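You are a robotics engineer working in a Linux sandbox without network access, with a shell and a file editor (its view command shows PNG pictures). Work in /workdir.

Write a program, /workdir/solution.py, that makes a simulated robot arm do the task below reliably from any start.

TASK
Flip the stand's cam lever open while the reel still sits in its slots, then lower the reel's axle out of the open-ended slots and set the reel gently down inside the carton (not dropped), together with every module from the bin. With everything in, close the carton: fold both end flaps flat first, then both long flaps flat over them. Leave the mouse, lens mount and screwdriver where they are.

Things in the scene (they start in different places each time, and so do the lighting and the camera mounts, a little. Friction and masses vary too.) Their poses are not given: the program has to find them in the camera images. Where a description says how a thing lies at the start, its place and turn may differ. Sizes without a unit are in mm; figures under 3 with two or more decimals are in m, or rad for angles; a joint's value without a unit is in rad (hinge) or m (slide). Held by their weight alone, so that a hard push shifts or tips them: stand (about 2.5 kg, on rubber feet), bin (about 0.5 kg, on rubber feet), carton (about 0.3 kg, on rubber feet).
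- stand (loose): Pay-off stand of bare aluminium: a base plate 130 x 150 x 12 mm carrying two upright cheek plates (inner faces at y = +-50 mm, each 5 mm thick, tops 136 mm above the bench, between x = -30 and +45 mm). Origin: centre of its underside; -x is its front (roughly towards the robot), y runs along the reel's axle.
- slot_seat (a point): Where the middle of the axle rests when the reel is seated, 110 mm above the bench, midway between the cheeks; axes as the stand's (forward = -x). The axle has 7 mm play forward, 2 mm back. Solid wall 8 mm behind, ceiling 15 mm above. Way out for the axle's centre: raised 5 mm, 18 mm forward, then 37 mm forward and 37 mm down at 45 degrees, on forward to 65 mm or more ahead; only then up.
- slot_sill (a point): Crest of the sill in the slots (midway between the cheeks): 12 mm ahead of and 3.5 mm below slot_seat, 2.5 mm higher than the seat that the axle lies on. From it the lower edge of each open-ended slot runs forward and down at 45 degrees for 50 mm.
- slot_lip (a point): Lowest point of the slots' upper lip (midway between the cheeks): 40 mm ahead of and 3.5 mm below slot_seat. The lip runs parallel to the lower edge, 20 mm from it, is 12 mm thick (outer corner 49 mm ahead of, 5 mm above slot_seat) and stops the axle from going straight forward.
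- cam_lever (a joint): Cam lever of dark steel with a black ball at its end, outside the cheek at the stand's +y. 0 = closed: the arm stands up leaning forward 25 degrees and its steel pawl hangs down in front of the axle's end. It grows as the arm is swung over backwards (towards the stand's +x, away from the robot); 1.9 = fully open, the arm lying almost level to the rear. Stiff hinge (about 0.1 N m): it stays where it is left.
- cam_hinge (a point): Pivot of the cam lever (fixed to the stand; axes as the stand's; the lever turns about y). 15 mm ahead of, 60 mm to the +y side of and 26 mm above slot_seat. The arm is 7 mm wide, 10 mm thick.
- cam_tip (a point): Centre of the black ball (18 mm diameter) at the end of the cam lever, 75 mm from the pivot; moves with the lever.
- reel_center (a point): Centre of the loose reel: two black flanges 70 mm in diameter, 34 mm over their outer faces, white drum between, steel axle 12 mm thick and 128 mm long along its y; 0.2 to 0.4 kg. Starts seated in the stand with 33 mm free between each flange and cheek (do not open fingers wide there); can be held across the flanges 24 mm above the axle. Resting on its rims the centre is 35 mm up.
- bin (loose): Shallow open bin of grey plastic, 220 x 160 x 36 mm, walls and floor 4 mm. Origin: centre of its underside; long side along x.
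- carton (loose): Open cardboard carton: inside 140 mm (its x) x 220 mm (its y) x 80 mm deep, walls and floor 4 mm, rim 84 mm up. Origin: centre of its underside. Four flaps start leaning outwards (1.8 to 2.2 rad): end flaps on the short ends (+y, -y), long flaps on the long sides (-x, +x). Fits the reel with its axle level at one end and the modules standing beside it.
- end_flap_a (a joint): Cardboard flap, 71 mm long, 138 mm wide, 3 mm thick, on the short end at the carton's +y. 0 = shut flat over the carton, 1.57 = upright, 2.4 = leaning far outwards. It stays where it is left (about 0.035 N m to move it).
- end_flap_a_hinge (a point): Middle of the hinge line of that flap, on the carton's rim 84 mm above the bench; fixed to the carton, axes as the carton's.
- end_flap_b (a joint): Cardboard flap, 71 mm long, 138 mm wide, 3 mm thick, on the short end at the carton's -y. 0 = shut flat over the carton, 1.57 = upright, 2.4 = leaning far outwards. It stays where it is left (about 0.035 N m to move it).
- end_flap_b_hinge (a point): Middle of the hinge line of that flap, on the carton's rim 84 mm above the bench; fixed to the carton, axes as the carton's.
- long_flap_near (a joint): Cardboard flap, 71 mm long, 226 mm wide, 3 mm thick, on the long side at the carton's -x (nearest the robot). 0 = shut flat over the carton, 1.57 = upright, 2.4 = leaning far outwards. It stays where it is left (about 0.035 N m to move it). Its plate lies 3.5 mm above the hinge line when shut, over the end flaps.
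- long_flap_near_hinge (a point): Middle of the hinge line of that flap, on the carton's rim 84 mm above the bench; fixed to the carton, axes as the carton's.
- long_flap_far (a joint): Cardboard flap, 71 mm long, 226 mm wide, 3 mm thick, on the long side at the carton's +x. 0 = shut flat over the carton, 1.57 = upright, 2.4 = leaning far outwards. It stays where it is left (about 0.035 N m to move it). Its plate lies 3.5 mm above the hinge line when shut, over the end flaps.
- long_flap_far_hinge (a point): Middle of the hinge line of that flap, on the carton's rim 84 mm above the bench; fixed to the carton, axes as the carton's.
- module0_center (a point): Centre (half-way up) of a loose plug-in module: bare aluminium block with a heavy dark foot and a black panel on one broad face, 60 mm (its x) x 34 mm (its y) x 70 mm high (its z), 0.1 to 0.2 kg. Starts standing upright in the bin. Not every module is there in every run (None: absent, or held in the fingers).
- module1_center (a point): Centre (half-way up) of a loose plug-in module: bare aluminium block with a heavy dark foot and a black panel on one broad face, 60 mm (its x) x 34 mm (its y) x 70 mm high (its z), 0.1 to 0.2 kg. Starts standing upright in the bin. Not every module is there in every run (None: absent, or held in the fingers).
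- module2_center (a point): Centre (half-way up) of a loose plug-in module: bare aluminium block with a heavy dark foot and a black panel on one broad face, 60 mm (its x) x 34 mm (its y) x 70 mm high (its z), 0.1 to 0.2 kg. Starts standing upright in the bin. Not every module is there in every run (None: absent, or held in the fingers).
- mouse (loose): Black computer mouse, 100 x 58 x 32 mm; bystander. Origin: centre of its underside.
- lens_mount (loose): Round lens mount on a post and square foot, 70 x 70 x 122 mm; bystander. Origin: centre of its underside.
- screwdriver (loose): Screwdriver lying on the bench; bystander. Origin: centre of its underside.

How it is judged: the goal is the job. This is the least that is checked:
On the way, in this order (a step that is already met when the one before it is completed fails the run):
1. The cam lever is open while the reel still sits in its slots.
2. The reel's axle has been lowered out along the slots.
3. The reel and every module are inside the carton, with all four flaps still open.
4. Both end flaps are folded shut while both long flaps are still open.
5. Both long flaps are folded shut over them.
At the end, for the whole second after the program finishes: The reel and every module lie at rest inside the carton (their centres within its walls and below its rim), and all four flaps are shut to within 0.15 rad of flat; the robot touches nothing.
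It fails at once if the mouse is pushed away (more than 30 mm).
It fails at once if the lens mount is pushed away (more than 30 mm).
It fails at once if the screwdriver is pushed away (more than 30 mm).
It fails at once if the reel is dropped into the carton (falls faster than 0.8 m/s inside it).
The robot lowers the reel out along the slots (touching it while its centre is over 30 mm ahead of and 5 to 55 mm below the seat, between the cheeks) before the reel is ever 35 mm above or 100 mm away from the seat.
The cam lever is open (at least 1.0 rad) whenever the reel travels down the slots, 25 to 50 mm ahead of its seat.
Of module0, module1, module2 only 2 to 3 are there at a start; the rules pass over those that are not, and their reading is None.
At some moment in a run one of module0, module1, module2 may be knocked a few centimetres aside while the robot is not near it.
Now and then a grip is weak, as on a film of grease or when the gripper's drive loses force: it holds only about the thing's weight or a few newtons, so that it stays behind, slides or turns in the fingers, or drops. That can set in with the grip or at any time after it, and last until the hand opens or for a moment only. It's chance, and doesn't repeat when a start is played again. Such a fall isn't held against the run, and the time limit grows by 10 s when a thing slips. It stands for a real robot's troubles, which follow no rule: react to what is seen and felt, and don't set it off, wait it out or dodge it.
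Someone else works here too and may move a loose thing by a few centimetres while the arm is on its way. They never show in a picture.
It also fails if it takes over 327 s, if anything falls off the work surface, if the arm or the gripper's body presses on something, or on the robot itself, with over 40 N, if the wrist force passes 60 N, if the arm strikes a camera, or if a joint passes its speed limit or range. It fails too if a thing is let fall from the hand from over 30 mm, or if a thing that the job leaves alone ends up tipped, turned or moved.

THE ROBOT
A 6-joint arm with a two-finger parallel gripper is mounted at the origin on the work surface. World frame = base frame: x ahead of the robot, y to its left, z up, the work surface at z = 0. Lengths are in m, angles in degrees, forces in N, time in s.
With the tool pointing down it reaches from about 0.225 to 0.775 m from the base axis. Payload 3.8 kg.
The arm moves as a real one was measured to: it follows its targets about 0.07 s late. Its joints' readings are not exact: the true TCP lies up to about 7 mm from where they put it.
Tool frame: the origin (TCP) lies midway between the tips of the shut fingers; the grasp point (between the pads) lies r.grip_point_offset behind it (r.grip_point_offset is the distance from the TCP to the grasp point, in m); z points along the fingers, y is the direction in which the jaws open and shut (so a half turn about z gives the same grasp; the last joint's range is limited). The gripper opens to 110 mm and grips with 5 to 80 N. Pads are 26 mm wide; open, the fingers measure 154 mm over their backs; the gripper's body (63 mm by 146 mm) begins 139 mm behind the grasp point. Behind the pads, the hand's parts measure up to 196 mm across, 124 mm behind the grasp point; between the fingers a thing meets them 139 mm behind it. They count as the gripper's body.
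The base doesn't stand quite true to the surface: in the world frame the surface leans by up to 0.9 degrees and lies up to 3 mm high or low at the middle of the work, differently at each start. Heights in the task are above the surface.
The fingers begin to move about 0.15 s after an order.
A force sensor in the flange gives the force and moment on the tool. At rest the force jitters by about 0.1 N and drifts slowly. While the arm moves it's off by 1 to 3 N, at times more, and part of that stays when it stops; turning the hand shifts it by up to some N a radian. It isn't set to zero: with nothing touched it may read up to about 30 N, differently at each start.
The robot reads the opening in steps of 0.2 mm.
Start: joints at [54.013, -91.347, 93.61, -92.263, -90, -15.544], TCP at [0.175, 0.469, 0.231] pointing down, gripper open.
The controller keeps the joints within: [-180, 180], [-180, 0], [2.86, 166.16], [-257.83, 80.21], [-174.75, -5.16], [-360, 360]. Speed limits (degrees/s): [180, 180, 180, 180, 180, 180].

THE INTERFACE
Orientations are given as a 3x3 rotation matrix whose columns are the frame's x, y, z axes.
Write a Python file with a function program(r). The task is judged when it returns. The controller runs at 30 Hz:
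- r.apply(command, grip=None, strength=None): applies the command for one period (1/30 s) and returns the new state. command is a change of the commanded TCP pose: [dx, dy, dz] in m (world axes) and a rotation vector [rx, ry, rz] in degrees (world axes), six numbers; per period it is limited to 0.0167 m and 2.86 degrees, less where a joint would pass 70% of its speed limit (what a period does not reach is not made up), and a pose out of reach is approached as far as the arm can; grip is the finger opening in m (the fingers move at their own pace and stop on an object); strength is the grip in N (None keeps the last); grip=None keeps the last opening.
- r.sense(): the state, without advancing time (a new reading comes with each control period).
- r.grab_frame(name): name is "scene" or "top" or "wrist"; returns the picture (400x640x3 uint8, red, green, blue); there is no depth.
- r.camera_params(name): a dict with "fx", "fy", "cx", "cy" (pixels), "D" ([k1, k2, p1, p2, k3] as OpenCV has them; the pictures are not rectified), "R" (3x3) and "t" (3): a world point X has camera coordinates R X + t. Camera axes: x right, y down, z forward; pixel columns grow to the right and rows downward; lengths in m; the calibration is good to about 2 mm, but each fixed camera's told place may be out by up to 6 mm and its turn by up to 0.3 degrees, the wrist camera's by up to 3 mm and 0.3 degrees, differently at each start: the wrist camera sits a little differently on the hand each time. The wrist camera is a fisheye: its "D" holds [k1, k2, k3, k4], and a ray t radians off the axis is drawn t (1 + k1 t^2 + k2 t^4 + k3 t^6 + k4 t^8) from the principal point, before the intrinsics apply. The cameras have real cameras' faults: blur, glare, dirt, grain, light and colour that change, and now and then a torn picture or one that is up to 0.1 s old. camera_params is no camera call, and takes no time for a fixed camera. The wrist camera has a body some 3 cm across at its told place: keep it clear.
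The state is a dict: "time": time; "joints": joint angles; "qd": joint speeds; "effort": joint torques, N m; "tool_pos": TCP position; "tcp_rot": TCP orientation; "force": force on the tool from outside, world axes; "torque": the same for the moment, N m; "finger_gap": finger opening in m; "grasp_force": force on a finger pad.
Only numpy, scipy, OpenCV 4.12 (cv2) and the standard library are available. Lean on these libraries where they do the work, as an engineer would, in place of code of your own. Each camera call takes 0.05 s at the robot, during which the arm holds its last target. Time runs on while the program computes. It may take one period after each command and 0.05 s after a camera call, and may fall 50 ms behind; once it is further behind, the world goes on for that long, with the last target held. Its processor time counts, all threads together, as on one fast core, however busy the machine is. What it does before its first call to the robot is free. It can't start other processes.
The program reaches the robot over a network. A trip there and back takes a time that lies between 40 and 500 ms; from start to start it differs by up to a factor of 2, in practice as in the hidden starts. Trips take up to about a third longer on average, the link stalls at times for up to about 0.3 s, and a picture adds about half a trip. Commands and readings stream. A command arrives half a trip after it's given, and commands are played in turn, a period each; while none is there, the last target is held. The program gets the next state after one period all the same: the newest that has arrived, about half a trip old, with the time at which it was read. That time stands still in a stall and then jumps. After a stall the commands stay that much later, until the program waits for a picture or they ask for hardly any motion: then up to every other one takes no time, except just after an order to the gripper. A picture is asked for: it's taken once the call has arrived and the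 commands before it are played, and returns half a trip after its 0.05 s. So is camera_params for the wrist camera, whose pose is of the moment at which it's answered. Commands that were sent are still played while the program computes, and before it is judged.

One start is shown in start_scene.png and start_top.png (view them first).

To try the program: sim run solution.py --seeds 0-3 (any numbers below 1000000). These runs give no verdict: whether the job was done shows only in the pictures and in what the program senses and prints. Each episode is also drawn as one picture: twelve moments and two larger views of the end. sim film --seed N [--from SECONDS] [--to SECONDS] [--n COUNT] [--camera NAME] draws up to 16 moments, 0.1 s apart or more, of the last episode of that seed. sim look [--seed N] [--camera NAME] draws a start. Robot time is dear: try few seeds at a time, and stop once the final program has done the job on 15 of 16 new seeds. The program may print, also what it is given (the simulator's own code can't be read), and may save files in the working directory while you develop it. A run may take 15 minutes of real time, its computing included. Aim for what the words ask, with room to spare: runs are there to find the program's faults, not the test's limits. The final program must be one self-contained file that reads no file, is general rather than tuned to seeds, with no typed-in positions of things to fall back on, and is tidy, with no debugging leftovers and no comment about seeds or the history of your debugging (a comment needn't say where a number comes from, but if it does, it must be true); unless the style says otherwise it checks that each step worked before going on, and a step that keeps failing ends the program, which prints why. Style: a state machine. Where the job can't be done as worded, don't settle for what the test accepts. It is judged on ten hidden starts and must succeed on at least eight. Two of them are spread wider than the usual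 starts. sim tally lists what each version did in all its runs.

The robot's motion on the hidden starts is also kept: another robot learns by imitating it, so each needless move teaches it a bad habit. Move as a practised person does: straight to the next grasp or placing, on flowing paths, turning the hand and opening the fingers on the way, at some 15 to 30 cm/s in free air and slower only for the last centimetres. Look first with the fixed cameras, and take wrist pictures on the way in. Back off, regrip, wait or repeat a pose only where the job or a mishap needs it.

View /workdir/start_scene.png

View /workdir/start_top.png

```bash
cd /workdir; ls -la; sim --help; sim run --help; sim look --help; sim film --help; nproc; python3 -V; python3 -c "import matplotlib, PIL"; pip list 2>/dev/null
```

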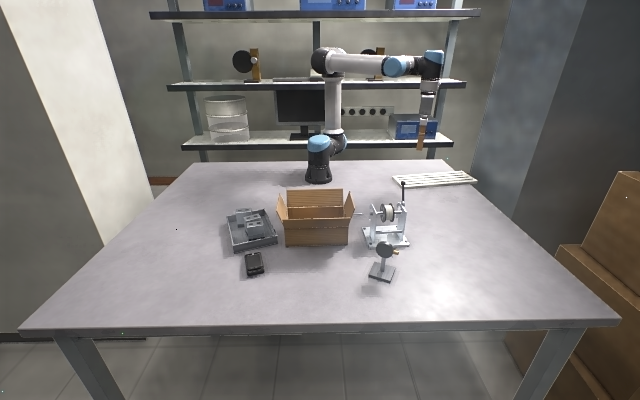

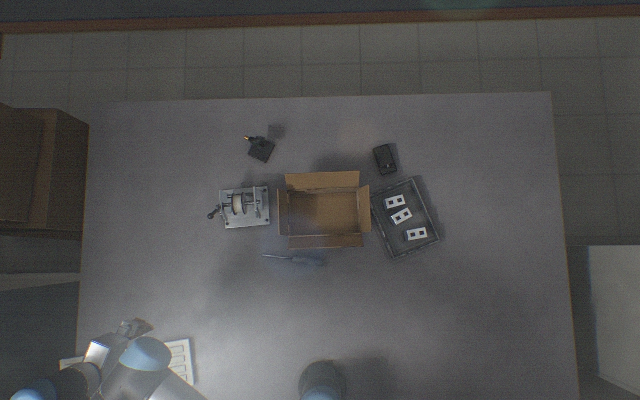

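```text
total 680
drwxr-xr-x  3 agent agent   4096 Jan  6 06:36 .
drwxr-xr-x 23 root  root    4096 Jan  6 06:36 ..
drwxr-xr-x  2 agent agent   4096 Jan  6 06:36 pics
-rw-r--r--  1 agent agent 249311 Jan  1  1970 start_scene.png
-rw-r--r--  1 agent agent 431185 Jan  1  1970 start_top.png
usage: sim [-h] {run,look,film,tally} ...

positional arguments:
  {run,look,film,tally}

options:
  -h, --help            show this help message and exit
usage: sim run [-h] [--seeds SEEDS] [--film] program

positional arguments:
  program

options:
  -h, --help     show this help message and exit
  --seeds SEEDS
  --film
usage: sim look [-h] [--seed SEED] [--camera CAMERA]

options:
  -h, --help       show this help message and exit
  --seed SEED
  --camera CAMERA
usage: sim film [-h] [--seed SEED] [--from START] [--to STOP] [--n N]
                [--camera CAMERA]

options:
  -h, --help       show this help message and exit
  --seed SEED
  --from START
  --to STOP
  --n N
  --camera CAMERA
4
Python 3.13.15
Traceback (most recent call last):
  File "<string>", line 1, in <module>
    import matplotlib, PIL
ModuleNotFoundError: No module named 'matplotlib'
```

```bash
cd /workdir; mkdir -p data; cat > probe.py <<'E'
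import numpy as np, cv2, pickle, os, time
def program(r):
    n=len([f for f in os.listdir('data') if f.startswith('p') and f.endswith('.pkl')])
    out={}
    s=r.sense(); print(s, r.grip_point_offset)
    for c in ['scene','top','wrist']:
        out[c]=[r.grab_frame(c) for i in range(2)]; out[c+'_p']=r.camera_params(c); print(c,out[c+'_p'], r.sense()['time'])
    out['s']=s
    pickle.dump(out,open(f'data/p{n}.pkl','wb'))
    print([a for a in dir(r) if not a.startswith('_')])
E
time sim run probe.py --seeds 0-1; ls data pics; sim tally
```

```text
seed 0: ran (2.84 s)
  peaks (forces smoothed over 0.04 s; joint_speed as a share of its limit): {'wrist_N': 0.04, 'joint_speed': 0.0}
  printed:
    {'time': 0.0, 'joints': array([ 54.01112707, -91.34780719,  93.61259477, -92.26293538,
           -90.00021046, -15.54824109]), 'qd': array([ 0.08366937, -0.04225778, -0.16107332, -0.10556084, -0.11830437,
           -0.01864616]), 'effort': array([-5.09138704e-03, -2.36252113e+01, -2.45665348e+01, -2.83222469e+00,
           -2.37486137e-02,  7.08687319e-03]), 'tool_pos': array([0.17462976, 0.46848867, 0.23108824]), 'tcp_rot': array([[-3.49236642e-01, -9.37034561e-01, -1.60240293e-05],
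           [-9.37034560e-01,  3.49236642e-01, -2.83150947e-05],
           [ 3.21284005e-05,  5.12640071e-06, -9.99999999e-01]]), 'force': array([  8.3726799 ,  16.16278808, -27.07716622]), 'torque': array([ 0.70404022, -0.07201972,  0.17606593]), 'grasp_force': 0.0, 'finger_gap': 0.11052000000000001} 0.0189
    scene {'fx': 290.55555555555554, 'fy': 290.55555555555554, 'cx': 319.77777777777777, 'cy': 199.77777777777777, 'D': array([0., 0., 0., 0., 0.]), 'R': array([[ 0.01082276,  0.99983046,  0.01489712],
           [ 0.50907041,  0.00731355, -0.86069381],
           [-0.86065684,  0.01689877, -0.50890495]]), 't': array([-4.49030438e-04, -1.74519901e-01,  1.60095911e+00])} 0.4167
    top {'fx': 386.31666666666666, 'fy': 386.31666666666666, 'cx': 319.5, 'cy': 199.5, 'D': array([-0.,  0.,  0.,  0.,  0.]), 'R': array([[-0.00732462, -0.99995248, -0.00643342],
           [-0.99001442,  0.00815724, -0.14072993],
           [ 0.14077572,  0.00533838, -0.99002712]]), 't': array([-0.01803163,  0.60183108,  1.19991204])} 0.8833
    wrist {'fx': 298.812, 'fy': 298.972, 'cx': 320.804, 'cy': 220.92800000000003, 'D': array([-0.02595,  0.00918, -0.00904,  0.00215]), 'R': array([[ 9.36940380e-01, -3.49489232e-01,  3.24024642e-05],
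           [-3.38759295e-01, -9.08151850e-01,  2.45972270e-01],
           [-8.59352333e-02, -2.30472329e-01, -9.69276865e-01]]), 't': array([0.00977726, 0.45112619, 0.58094577])} 1.4833
    ['MotionError', 'apply', 'camera_params', 'grab_frame', 'grip_point_offset', 'sense']
seed 1: ran (2.94 s)
  peaks (forces smoothed over 0.04 s; joint_speed as a share of its limit): {'wrist_N': 0.02, 'joint_speed': 0.0}
  printed:
    {'time': 0.0, 'joints': array([ 54.01318971, -91.34574455,  93.61053212, -92.26499803,
           -89.99952291, -15.54342825]), 'qd': array([-0.03454974,  0.03332325, -0.1293994 , -0.01757815,  0.19336188,
            0.14462296]), 'effort': array([-3.47002934e-01, -2.30190971e+01, -2.46044347e+01, -2.86741321e+00,
           -1.54984626e-02,  1.66746434e-02]), 'tool_pos': array([0.17462579, 0.46851968, 0.2310922 ]), 'tcp_rot': array([[-3.49281619e-01, -9.37017796e-01, -4.57927347e-06],
           [-9.37017796e-01,  3.49281619e-01,  7.86499863e-06],
           [-5.77018764e-06,  7.03796019e-06, -1.00000000e+00]]), 'force': array([  2.42638342, -15.3581939 ,  -6.98085733]), 'torque': array([ 0.0251283 , -0.0744967 ,  0.19183324]), 'grasp_force': 0.0, 'finger_gap': 0.11052000000000001} 0.0189
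    scene {'fx': 290.55555555555554, 'fy': 290.55555555555554, 'cx': 319.77777777777777, 'cy': 199.77777777777777, 'D': array([0., 0., 0., 0., 0.]), 'R': array([[ 0.04340993,  0.99903101,  0.00725386],
           [ 0.47454951, -0.01422973, -0.88011379],
           [-0.87915775,  0.041648  , -0.47470738]]), 't': array([-0.02791418, -0.16232758,  1.59103059])} 0.4333
    top {'fx': 386.31666666666666, 'fy': 386.31666666666666, 'cx': 319.5, 'cy': 199.5, 'D': array([-0.,  0.,  0.,  0.,  0.]), 'R': array([[-2.00111354e-02, -9.99796222e-01, -2.65871557e-03],
           [-9.90288790e-01,  2.01866289e-02, -1.37552218e-01],
           [ 1.37577858e-01, -1.19679835e-04, -9.90490948e-01]]), 't': array([0.00485722, 0.59884181, 1.2221108 ])} 0.9417
    wrist {'fx': 298.812, 'fy': 298.972, 'cx': 320.804, 'cy': 220.92800000000003, 'D': array([-0.02595,  0.00918, -0.00904,  0.00215]), 'R': array([[ 9.36940308e-01, -3.49489426e-01,  3.23229842e-05],
           [-3.38759468e-01, -9.08151796e-01,  2.45972233e-01],
           [-8.59353402e-02, -2.30472249e-01, -9.69276875e-01]]), 't': array([0.00977809, 0.45112498, 0.58095092])} 1.575
    ['MotionError', 'apply', 'camera_params', 'grab_frame', 'grip_point_offset', 'sense']
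2 run
data:
p0.pkl

pics:
version 1, probe.py: 2 runs, on seeds 0-1; peak wrist force 0 N, highest fall 0 mm, largest shift of a thing to be left alone 0 mm
The program as it stands hasn't run.

real	0m9.787s
user	0m0.027s
sys	0m0.009s
```

```bash
cd /workdir; for s in 0 1 2; do sim look --seed $s --camera top; done; sim look --seed 0; sim look --seed 0 --camera wrist;  ls -la pics data; sim film --seed 0 --camera foo; python3 -c "
import cv2,glob
for f in glob.glob('pics/*'): print(f,cv2.imread(f).shape)"
```

```text
picture: /workdir/pics/look_1.png
picture: /workdir/pics/look_2.png
picture: /workdir/pics/look_3.png
picture: /workdir/pics/look_4.png
picture: /workdir/pics/look_5.png
data:
total 4512
drwxr-xr-x 2 agent agent    4096 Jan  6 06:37 .
drwxr-xr-x 4 agent agent    4096 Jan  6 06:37 ..
-rw-r--r-- 1 agent agent 4609994 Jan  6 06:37 p0.pkl

pics:
total 1920
drwxr-xr-x 2 agent agent   4096 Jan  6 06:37 .
drwxr-xr-x 4 agent agent   4096 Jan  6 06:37 ..
-rw-r--r-- 1 agent agent 290746 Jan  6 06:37 look_1.png
-rw-r--r-- 1 agent agent 302550 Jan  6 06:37 look_2.png
-rw-r--r-- 1 agent agent 485137 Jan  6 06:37 look_3.png
-rw-r--r-- 1 agent agent 540717 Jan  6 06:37 look_4.png
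-rw-r--r-- 1 agent agent 328179 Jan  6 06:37 look_5.png
pics/look_5.png (400, 640, 3)
pics/look_4.png (400, 640, 3)
pics/look_3.png (400, 640, 3)
pics/look_1.png (400, 640, 3)
pics/look_2.png (400, 640, 3)
refused: cameras: scene, top, wrist
```

```bash
cd /workdir; rm pics/*; for s in $(seq 0 15); do for c in top scene; do f=$(sim look --seed $s --camera $c | cut -d' ' -f2); mv $f data/look_${c}_$s.png; done; done; python3 -c "
import cv2,numpy as np
for k in range(2):
  ims=[cv2.resize(cv2.imread(f'data/look_top_{s}.png')[90:310,150:490],None,fx=2,fy=2,interpolation=cv2.INTER_CUBIC) for s in range(8*k,8*k+8)]
  cv2.imwrite(f'm{k}.png',np.vstack([np.hstack(ims[i:i+2]) for i in range(0,8,2)]))
ims=[cv2.resize(cv2.imread(f'data/look_scene_{s}.png')[140:320,170:470],None,fx=2.5,fy=2.5,interpolation=cv2.INTER_CUBIC) for s in range(8)]
cv2.imwrite(f'm2.png',np.vstack([np.hstack(ims[i:i+2]) for i in range(0,8,2)]))
"
```

View /workdir/m0.png

View /workdir/m1.png

View /workdir/m2.png

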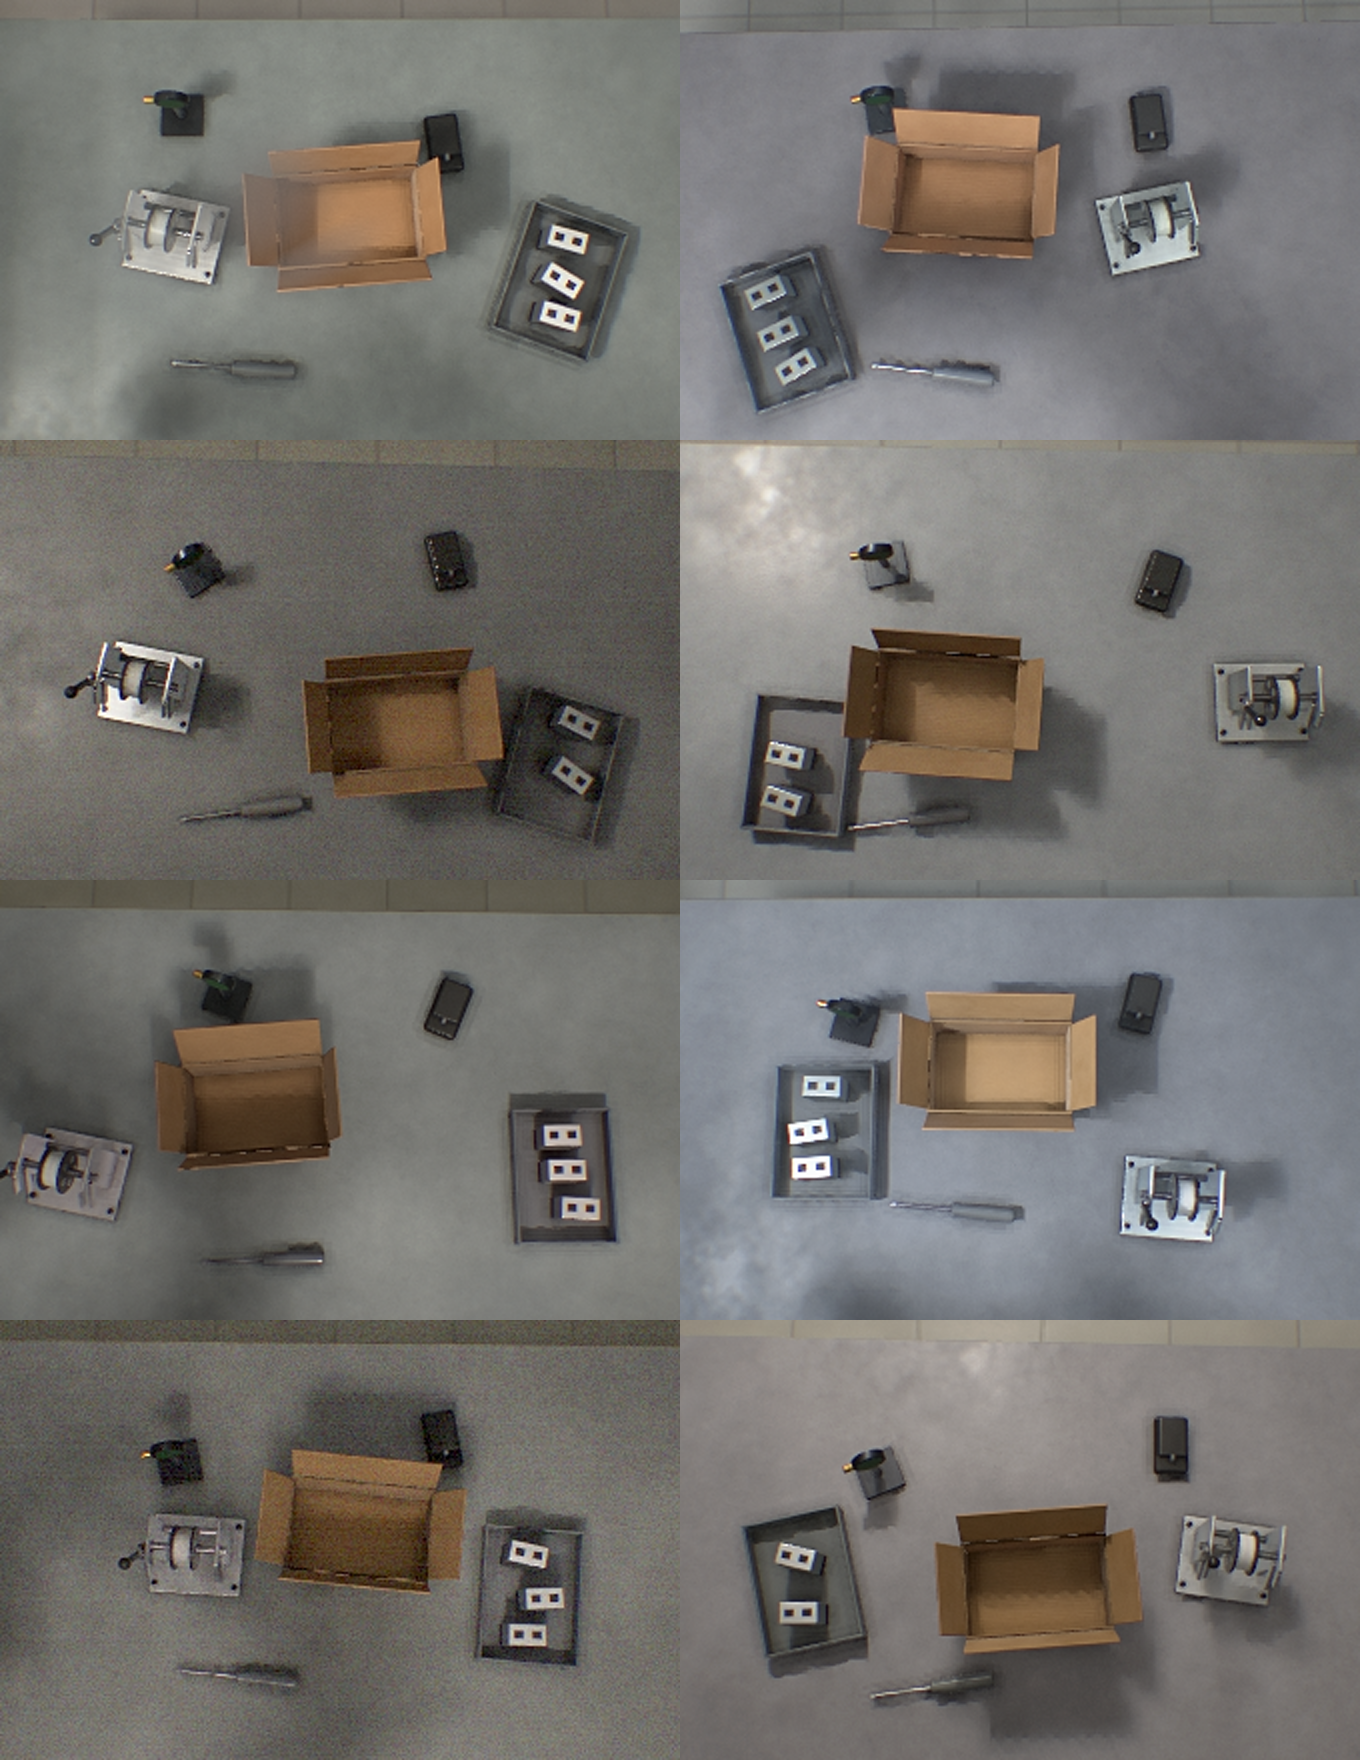

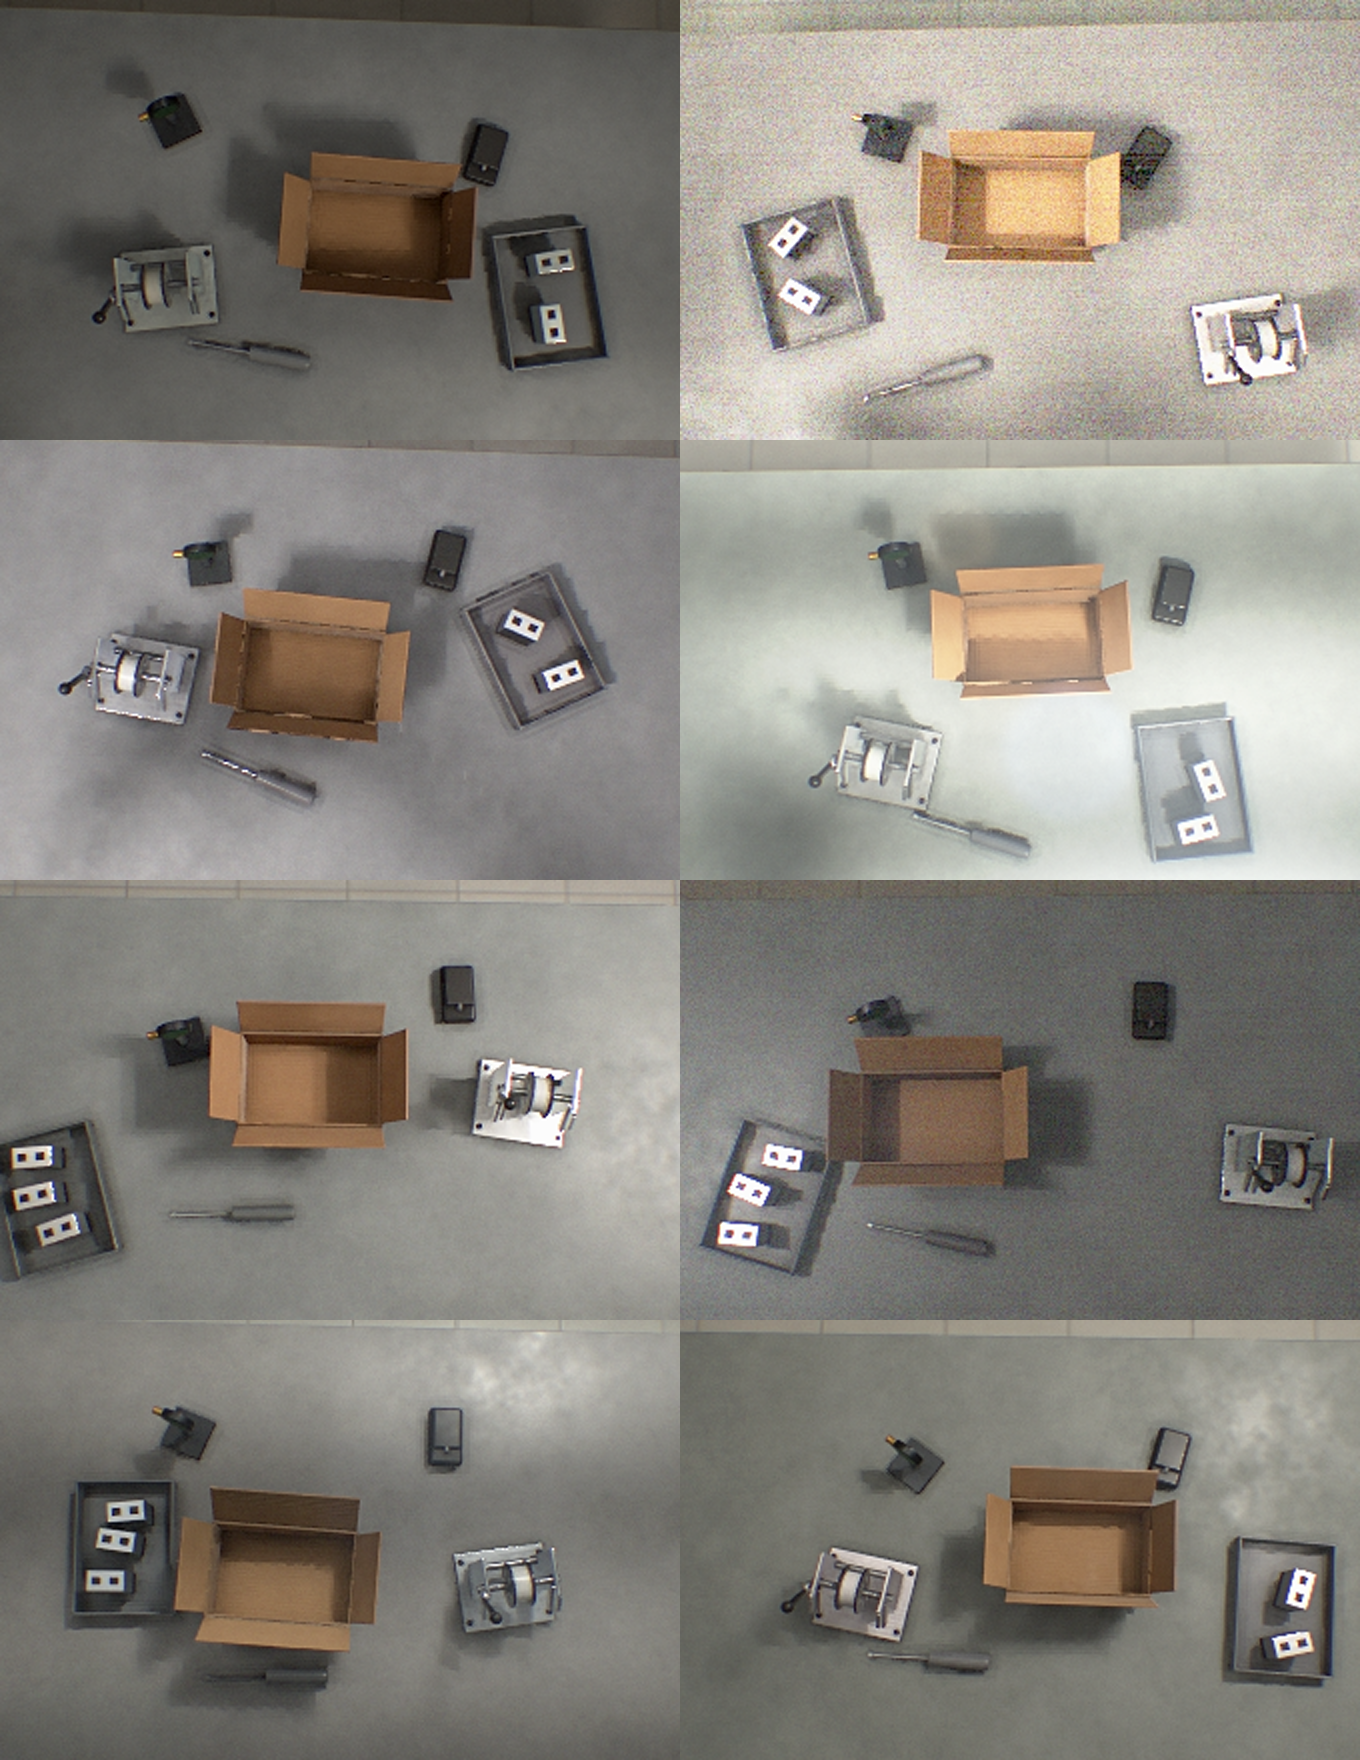

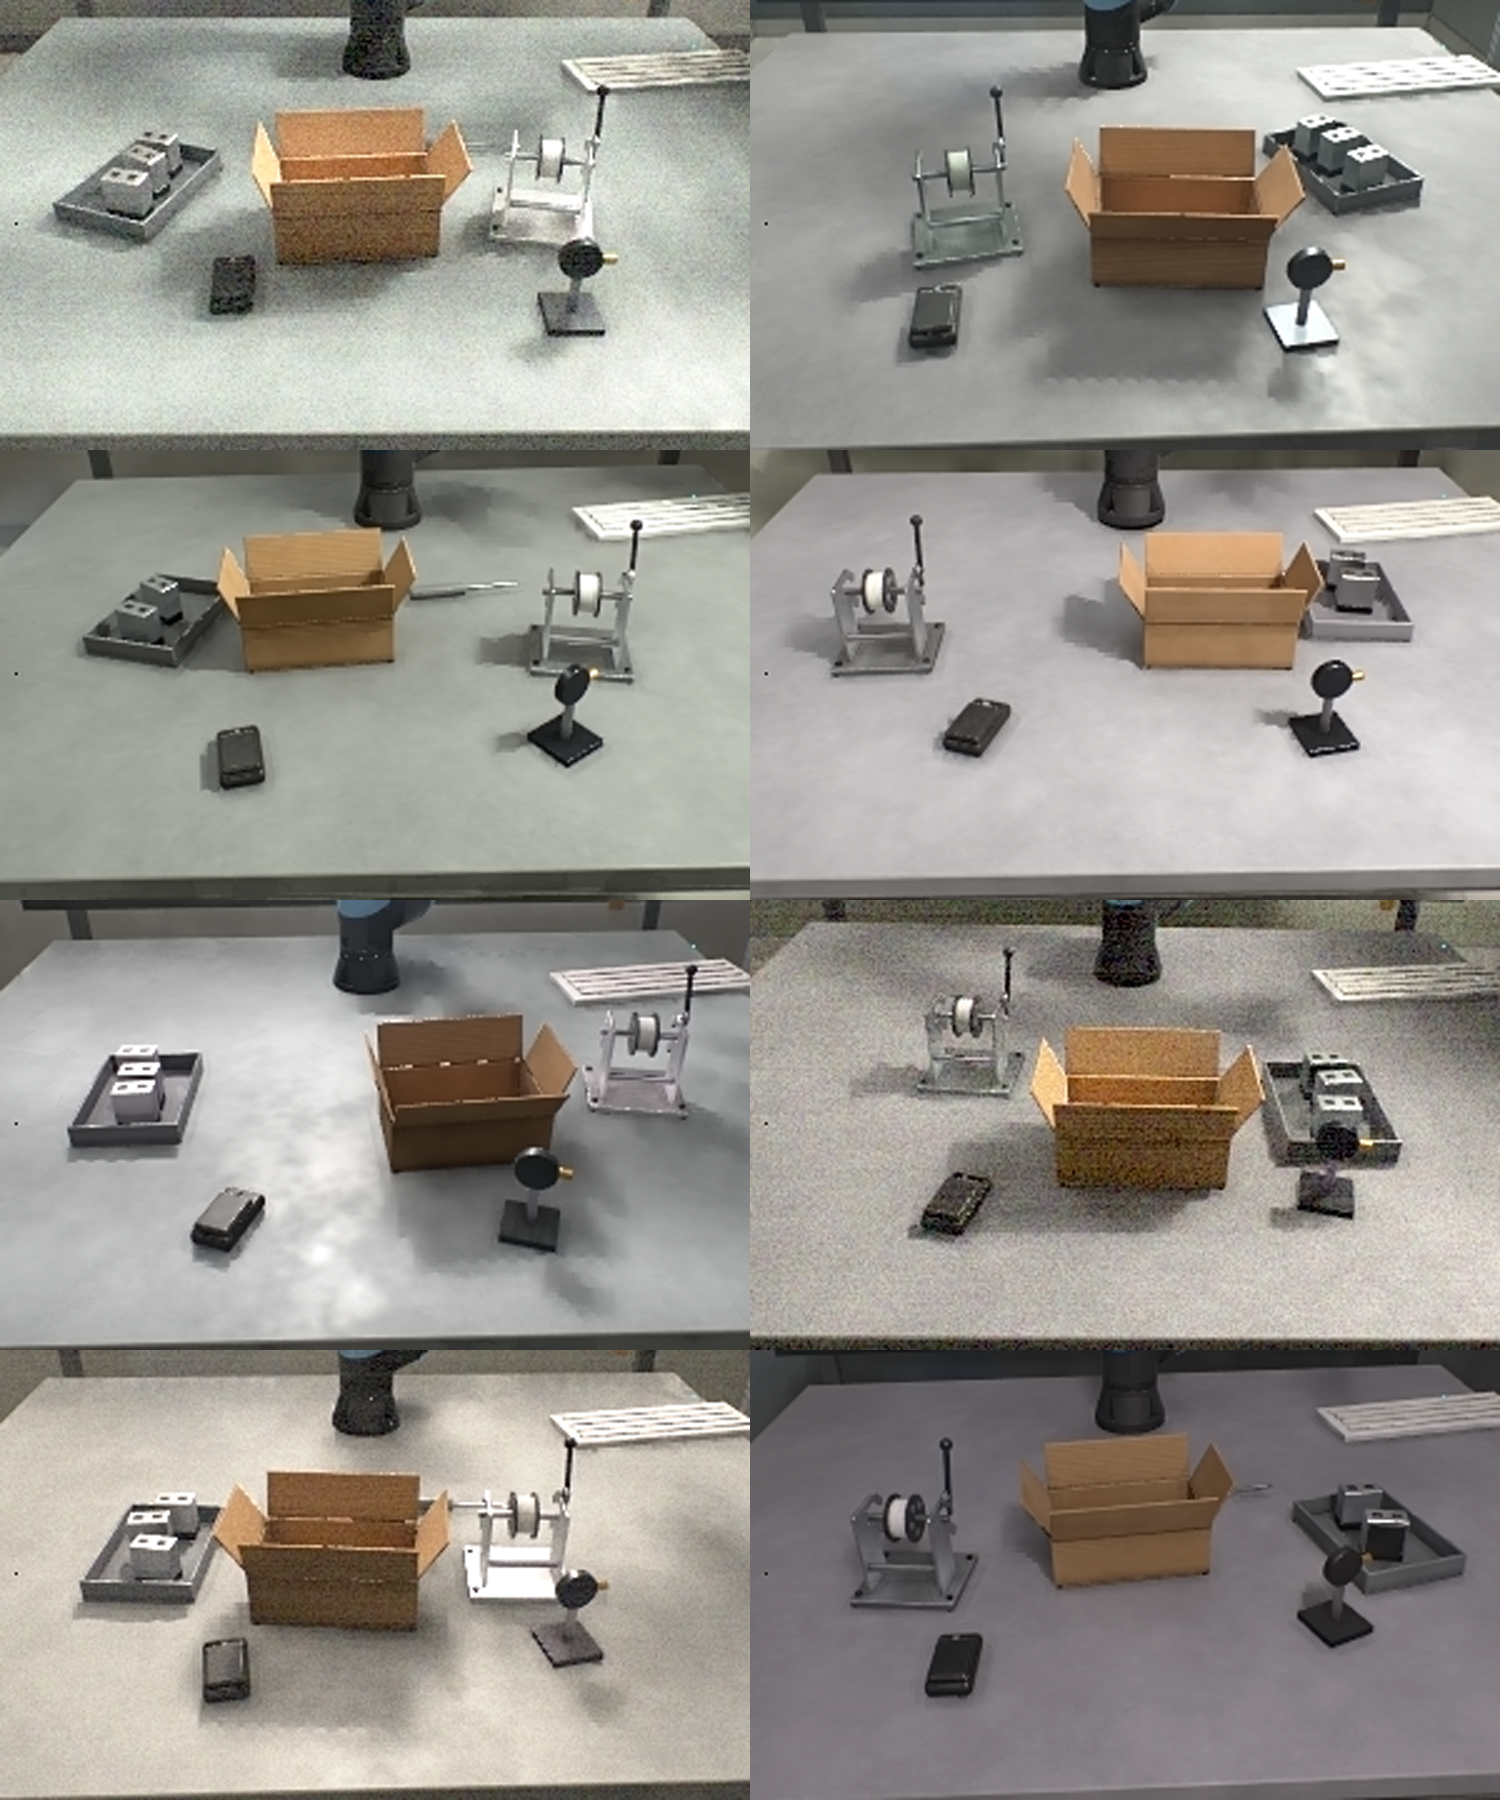

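```bash
cd /workdir; rm data/*; cat > probe.py <<'E'
import numpy as np, cv2, pickle, os, time
def program(r):
    out={}
    for c in ['scene','top']:
        out[c]=[r.grab_frame(c) for i in range(3)]; out[c+'_p']=r.camera_params(c)
    out['wrist']=[r.grab_frame('wrist')]; out['wrist_p']=r.camera_params('wrist')
    out['s']=r.sense()
    n='%d'%(abs(out['top_p']['t'][0])*1e9%1e6)
    pickle.dump(out,open(f'data/p{n}.pkl','wb'))
    print('ID',n,out['s']['time'])
E
sim run probe.py --seeds 0-39 > o.txt; python3 - <<'E'
import re,os
t=open('o.txt').read()
for s,n,tt in re.findall(r'seed (\d+):.*?ID (\d+) ([\d.]+)',t,re.S):
    os.rename(f'data/p{n}.pkl',f'data/s{s}.pkl'); print(s,tt,end='; ')
E
ls pics; head -20 o.txt; tail -3 o.txt
```

```text
0 1.7083; 1 1.825; 2 1.5; 3 2.2167; 4 1.6167; 5 1.4; 6 1.7417; 7 1.3333; 8 2.1333; 9 1.5167; 10 1.45; 11 2.0; 12 2.2333; 13 1.3917; 14 1.3333; 15 2.25; 16 1.8167; 17 1.8667; 18 1.9917; 19 1.7417; 20 1.4667; 21 1.7333; 22 1.75; 23 1.5417; 24 2.05; 25 2.2083; 26 1.55; 27 1.95; 28 1.7083; 29 1.8417; 30 1.6417; 31 1.6667; 32 1.6417; 33 1.9; 34 1.5; 35 2.1917; 36 2.1667; 37 1.4583; 38 2.2667; 39 1.4667; seed 0: ran (3.08 s)
  peaks (forces smoothed over 0.04 s; joint_speed as a share of its limit): {'wrist_N': 0.04, 'joint_speed': 0.0}
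  printed:
    ID 31633 1.7083
seed 1: ran (3.19 s)
  peaks (forces smoothed over 0.04 s; joint_speed as a share of its limit): {'wrist_N': 0.02, 'joint_speed': 0.0}
  printed:
    ID 857221 1.825
seed 2: ran (2.86 s)
  peaks (forces smoothed over 0.04 s; joint_speed as a share of its limit): {'wrist_N': 0.02, 'joint_speed': 0.0}
  printed:
    ID 267581 1.5
seed 3: ran (3.6 s)
  peaks (forces smoothed over 0.04 s; joint_speed as a share of its limit): {'wrist_N': 0.03, 'joint_speed': 0.0}
  printed:
    ID 511963 2.2167
seed 4: ran (2.98 s)
  peaks (forces smoothed over 0.04 s; joint_speed as a share of its limit): {'wrist_N': 0.02, 'joint_speed': 0.0}
  printed:
    ID 980730 1.6167
  printed:
    ID 688388 1.4667
40 run
```

```bash
cd /workdir; cat > v.py <<'E'
import pickle,cv2,numpy as np
def L(s): return pickle.load(open(f'data/s{s}.pkl','rb'))
ims=[]
for s in range(16,40):
    d=L(s); im=d['top'][0][90:320,130:510,::-1].copy(); cv2.putText(im,str(s),(5,15),0,.5,(0,255,255)); ims.append(im)
cv2.imwrite('m0.png',np.vstack([np.hstack(ims[i:i+4]) for i in range(0,24,4)]))
d=L(0)
cv2.imwrite('m1.png',np.vstack([np.hstack([L(s)['wrist'][0][...,::-1] for s in (k,k+1)]) for k in (0,2)]))
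s=d['s'];p=d['wrist_p']
C=-p['R'].T@p['t']; print(s['tcp_rot'].T@(C-s['tool_pos']), s['tcp_rot'].T@p['R'].T)
for c in ['top','scene']:
  p=d[c+'_p'];print(-p['R'].T@p['t'])
E
python3 v.py
```

View /workdir/m0.png

View /workdir/m1.png

```text
[-0.08016294  0.00965468 -0.22100401] [[ 2.33584812e-04  9.69260257e-01  2.46037599e-01]
 [-9.99999971e-01  2.13506101e-04  1.08283556e-04]
 [ 5.24244189e-05 -2.46037617e-01  9.69260279e-01]]
[ 0.42677089 -0.02934565  1.2725251 ]
[ 1.46672418 -0.02532892  0.6645345 ]
```

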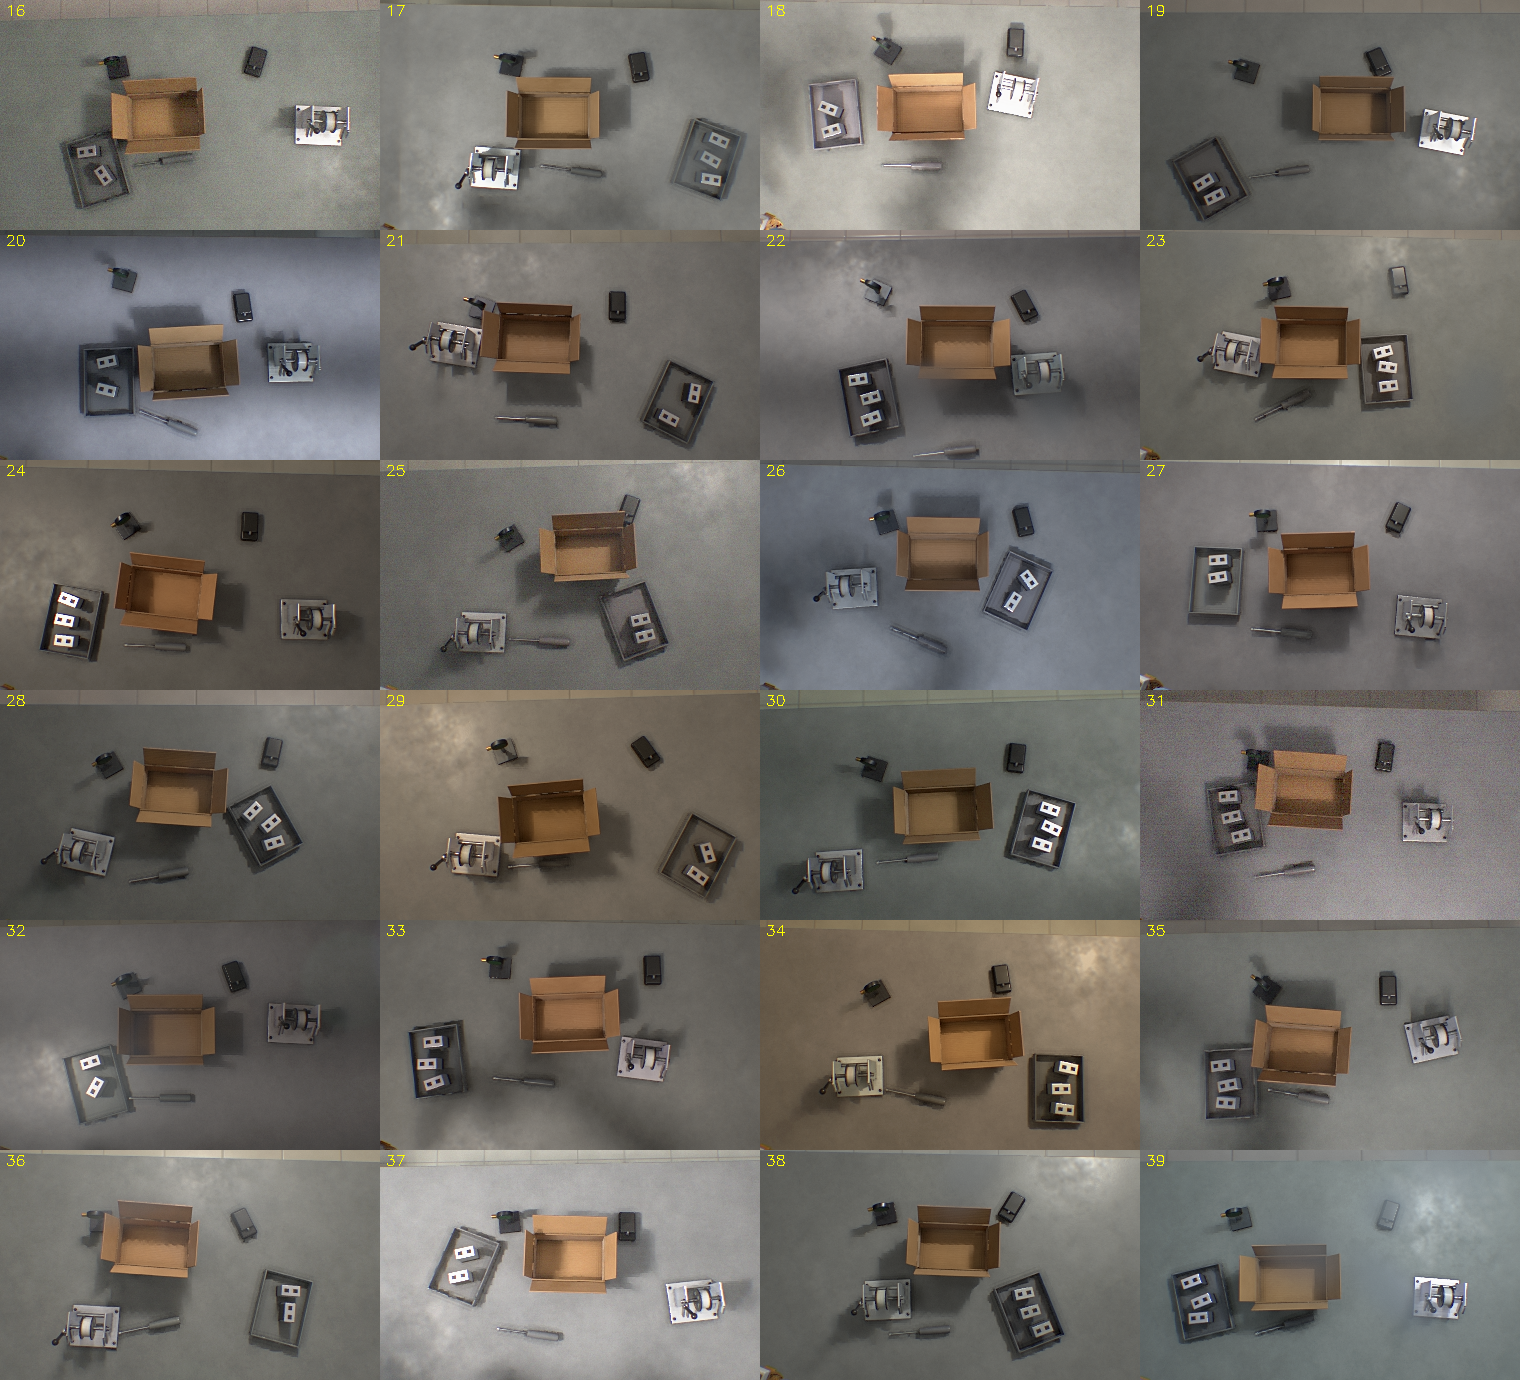

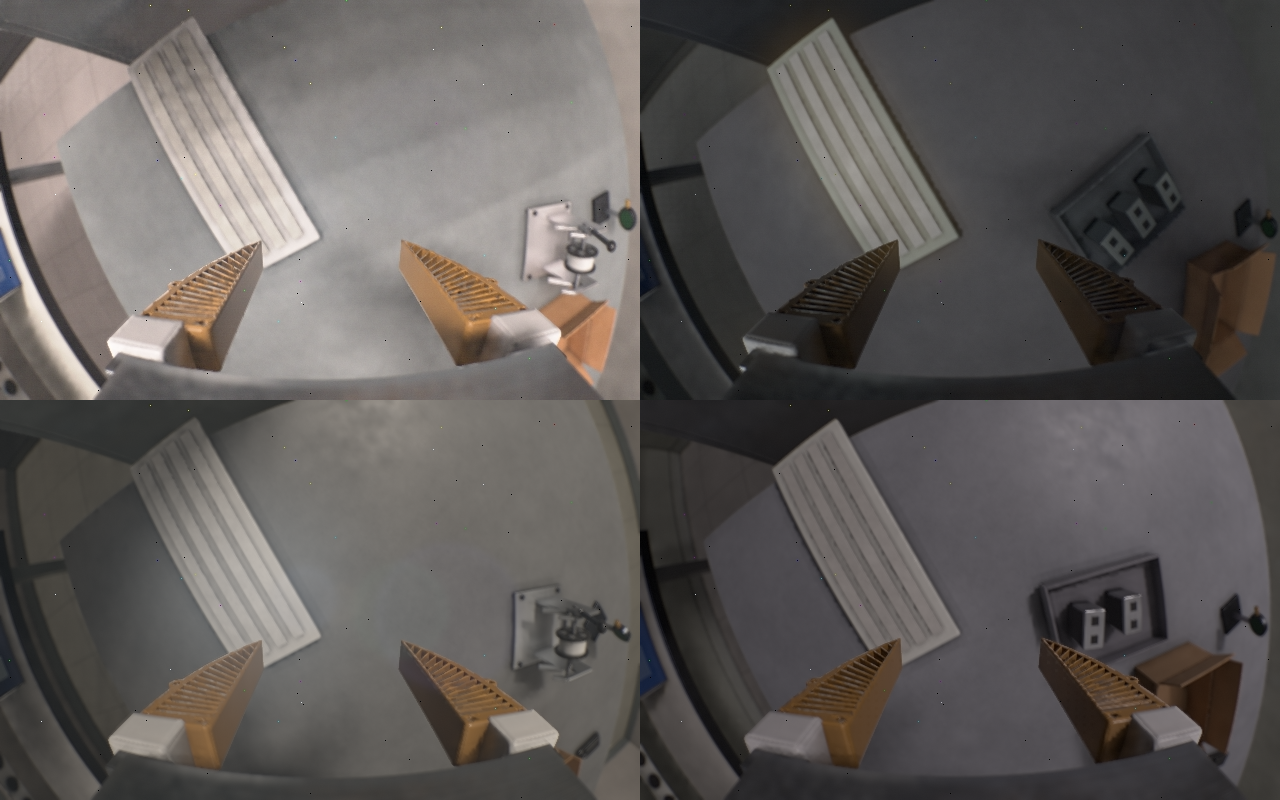

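```bash
cd /workdir; cat > u.py <<'E'
import pickle,cv2,numpy as np
def L(s): return pickle.load(open(f'data/s{s}.pkl','rb'))
def unp(p,u,v,z):
    d=p['R'].T@np.array([(u-p['cx'])/p['fx'],(v-p['cy'])/p['fy'],1]);C=-p['R'].T@p['t'];return C+d*(z-C[2])/d[2]
E
python3 -c "
from u import *
p=L(10)['top_p']
for u,v,z in [(148,238,.012),(313,228,.084),(540,210,.074)]: print(unp(p,150+u/2,90+v/2,z))
"
cat > survey.py <<'E'
import numpy as np, cv2, pickle
from scipy.spatial.transform import Rotation as Ro
def program(r):
    s=r.sense(); P=s['tool_pos'].copy(); R=s['tcp_rot'].copy(); out=[]; log=[]
    D=np.diag([-1.,1,-1])
    def go(p,yaw=0,pitch=0,roll=0,grip=None):
        nonlocal P,R
        R1=Ro.from_euler('ZYX',[yaw,pitch,roll],degrees=True).as_matrix()@D
        rv=Ro.from_matrix(R1@R.T).as_rotvec(degrees=True); d=np.array(p)-P
        n=int(30*max(np.linalg.norm(d)/.18,np.linalg.norm(rv)/45,.6))
        t=np.linspace(0,1,n+1); w=np.diff(t*t*(3-2*t))
        for k in w:
            s=r.apply(np.r_[d*k,rv*k],grip=grip); P=P+d*k; log.append((P.copy(),s))
        R=R1
        for i in range(10 if grip is None else 40): s=r.apply(np.zeros(6)); log.append((P.copy(),s))
        im=[r.grab_frame('wrist') for i in range(2)]; s=r.sense()
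        out.append(dict(im=im,p=r.camera_params('wrist'),s=s,scene=r.grab_frame('scene'),top=r.grab_frame('top')))
        print(np.round((s['tool_pos']-P)*1e3,2),s['force'].round(1),s['finger_gap'])
    X,Y=SX,SY
    go([X-.05,Y+.06,.26]); go([X,Y,.24]); go([X-.12,Y,.17]); go([X-.13,Y,.12],90); go([X-.12,Y,.24],90)
    go([X-.02,Y+.14,.15],90,-35);go([X-.02,Y+.12,.26],0);go([X-.02,Y-.10,.22],-90,-30)
    go([CX,CY,.22]); go([CX,CY,.22],grip=.06); go([CX,CY,.22],grip=.0);go([CX,CY,.16],grip=.03)
    go([CX,CY,.22],grip=.11);go([BX,BY,.2]); go([BX,BY,.13]); go([BX-.1,BY,.1],0,-25);go([BX,BY,.2],60)
    pickle.dump((out,log),open('data/survey.pkl','wb'))
E
```

```text
[0.53792934 0.29269583 0.012     ]
[0.55579102 0.0146549  0.084     ]
[ 0.59442074 -0.34765546  0.074     ]
```

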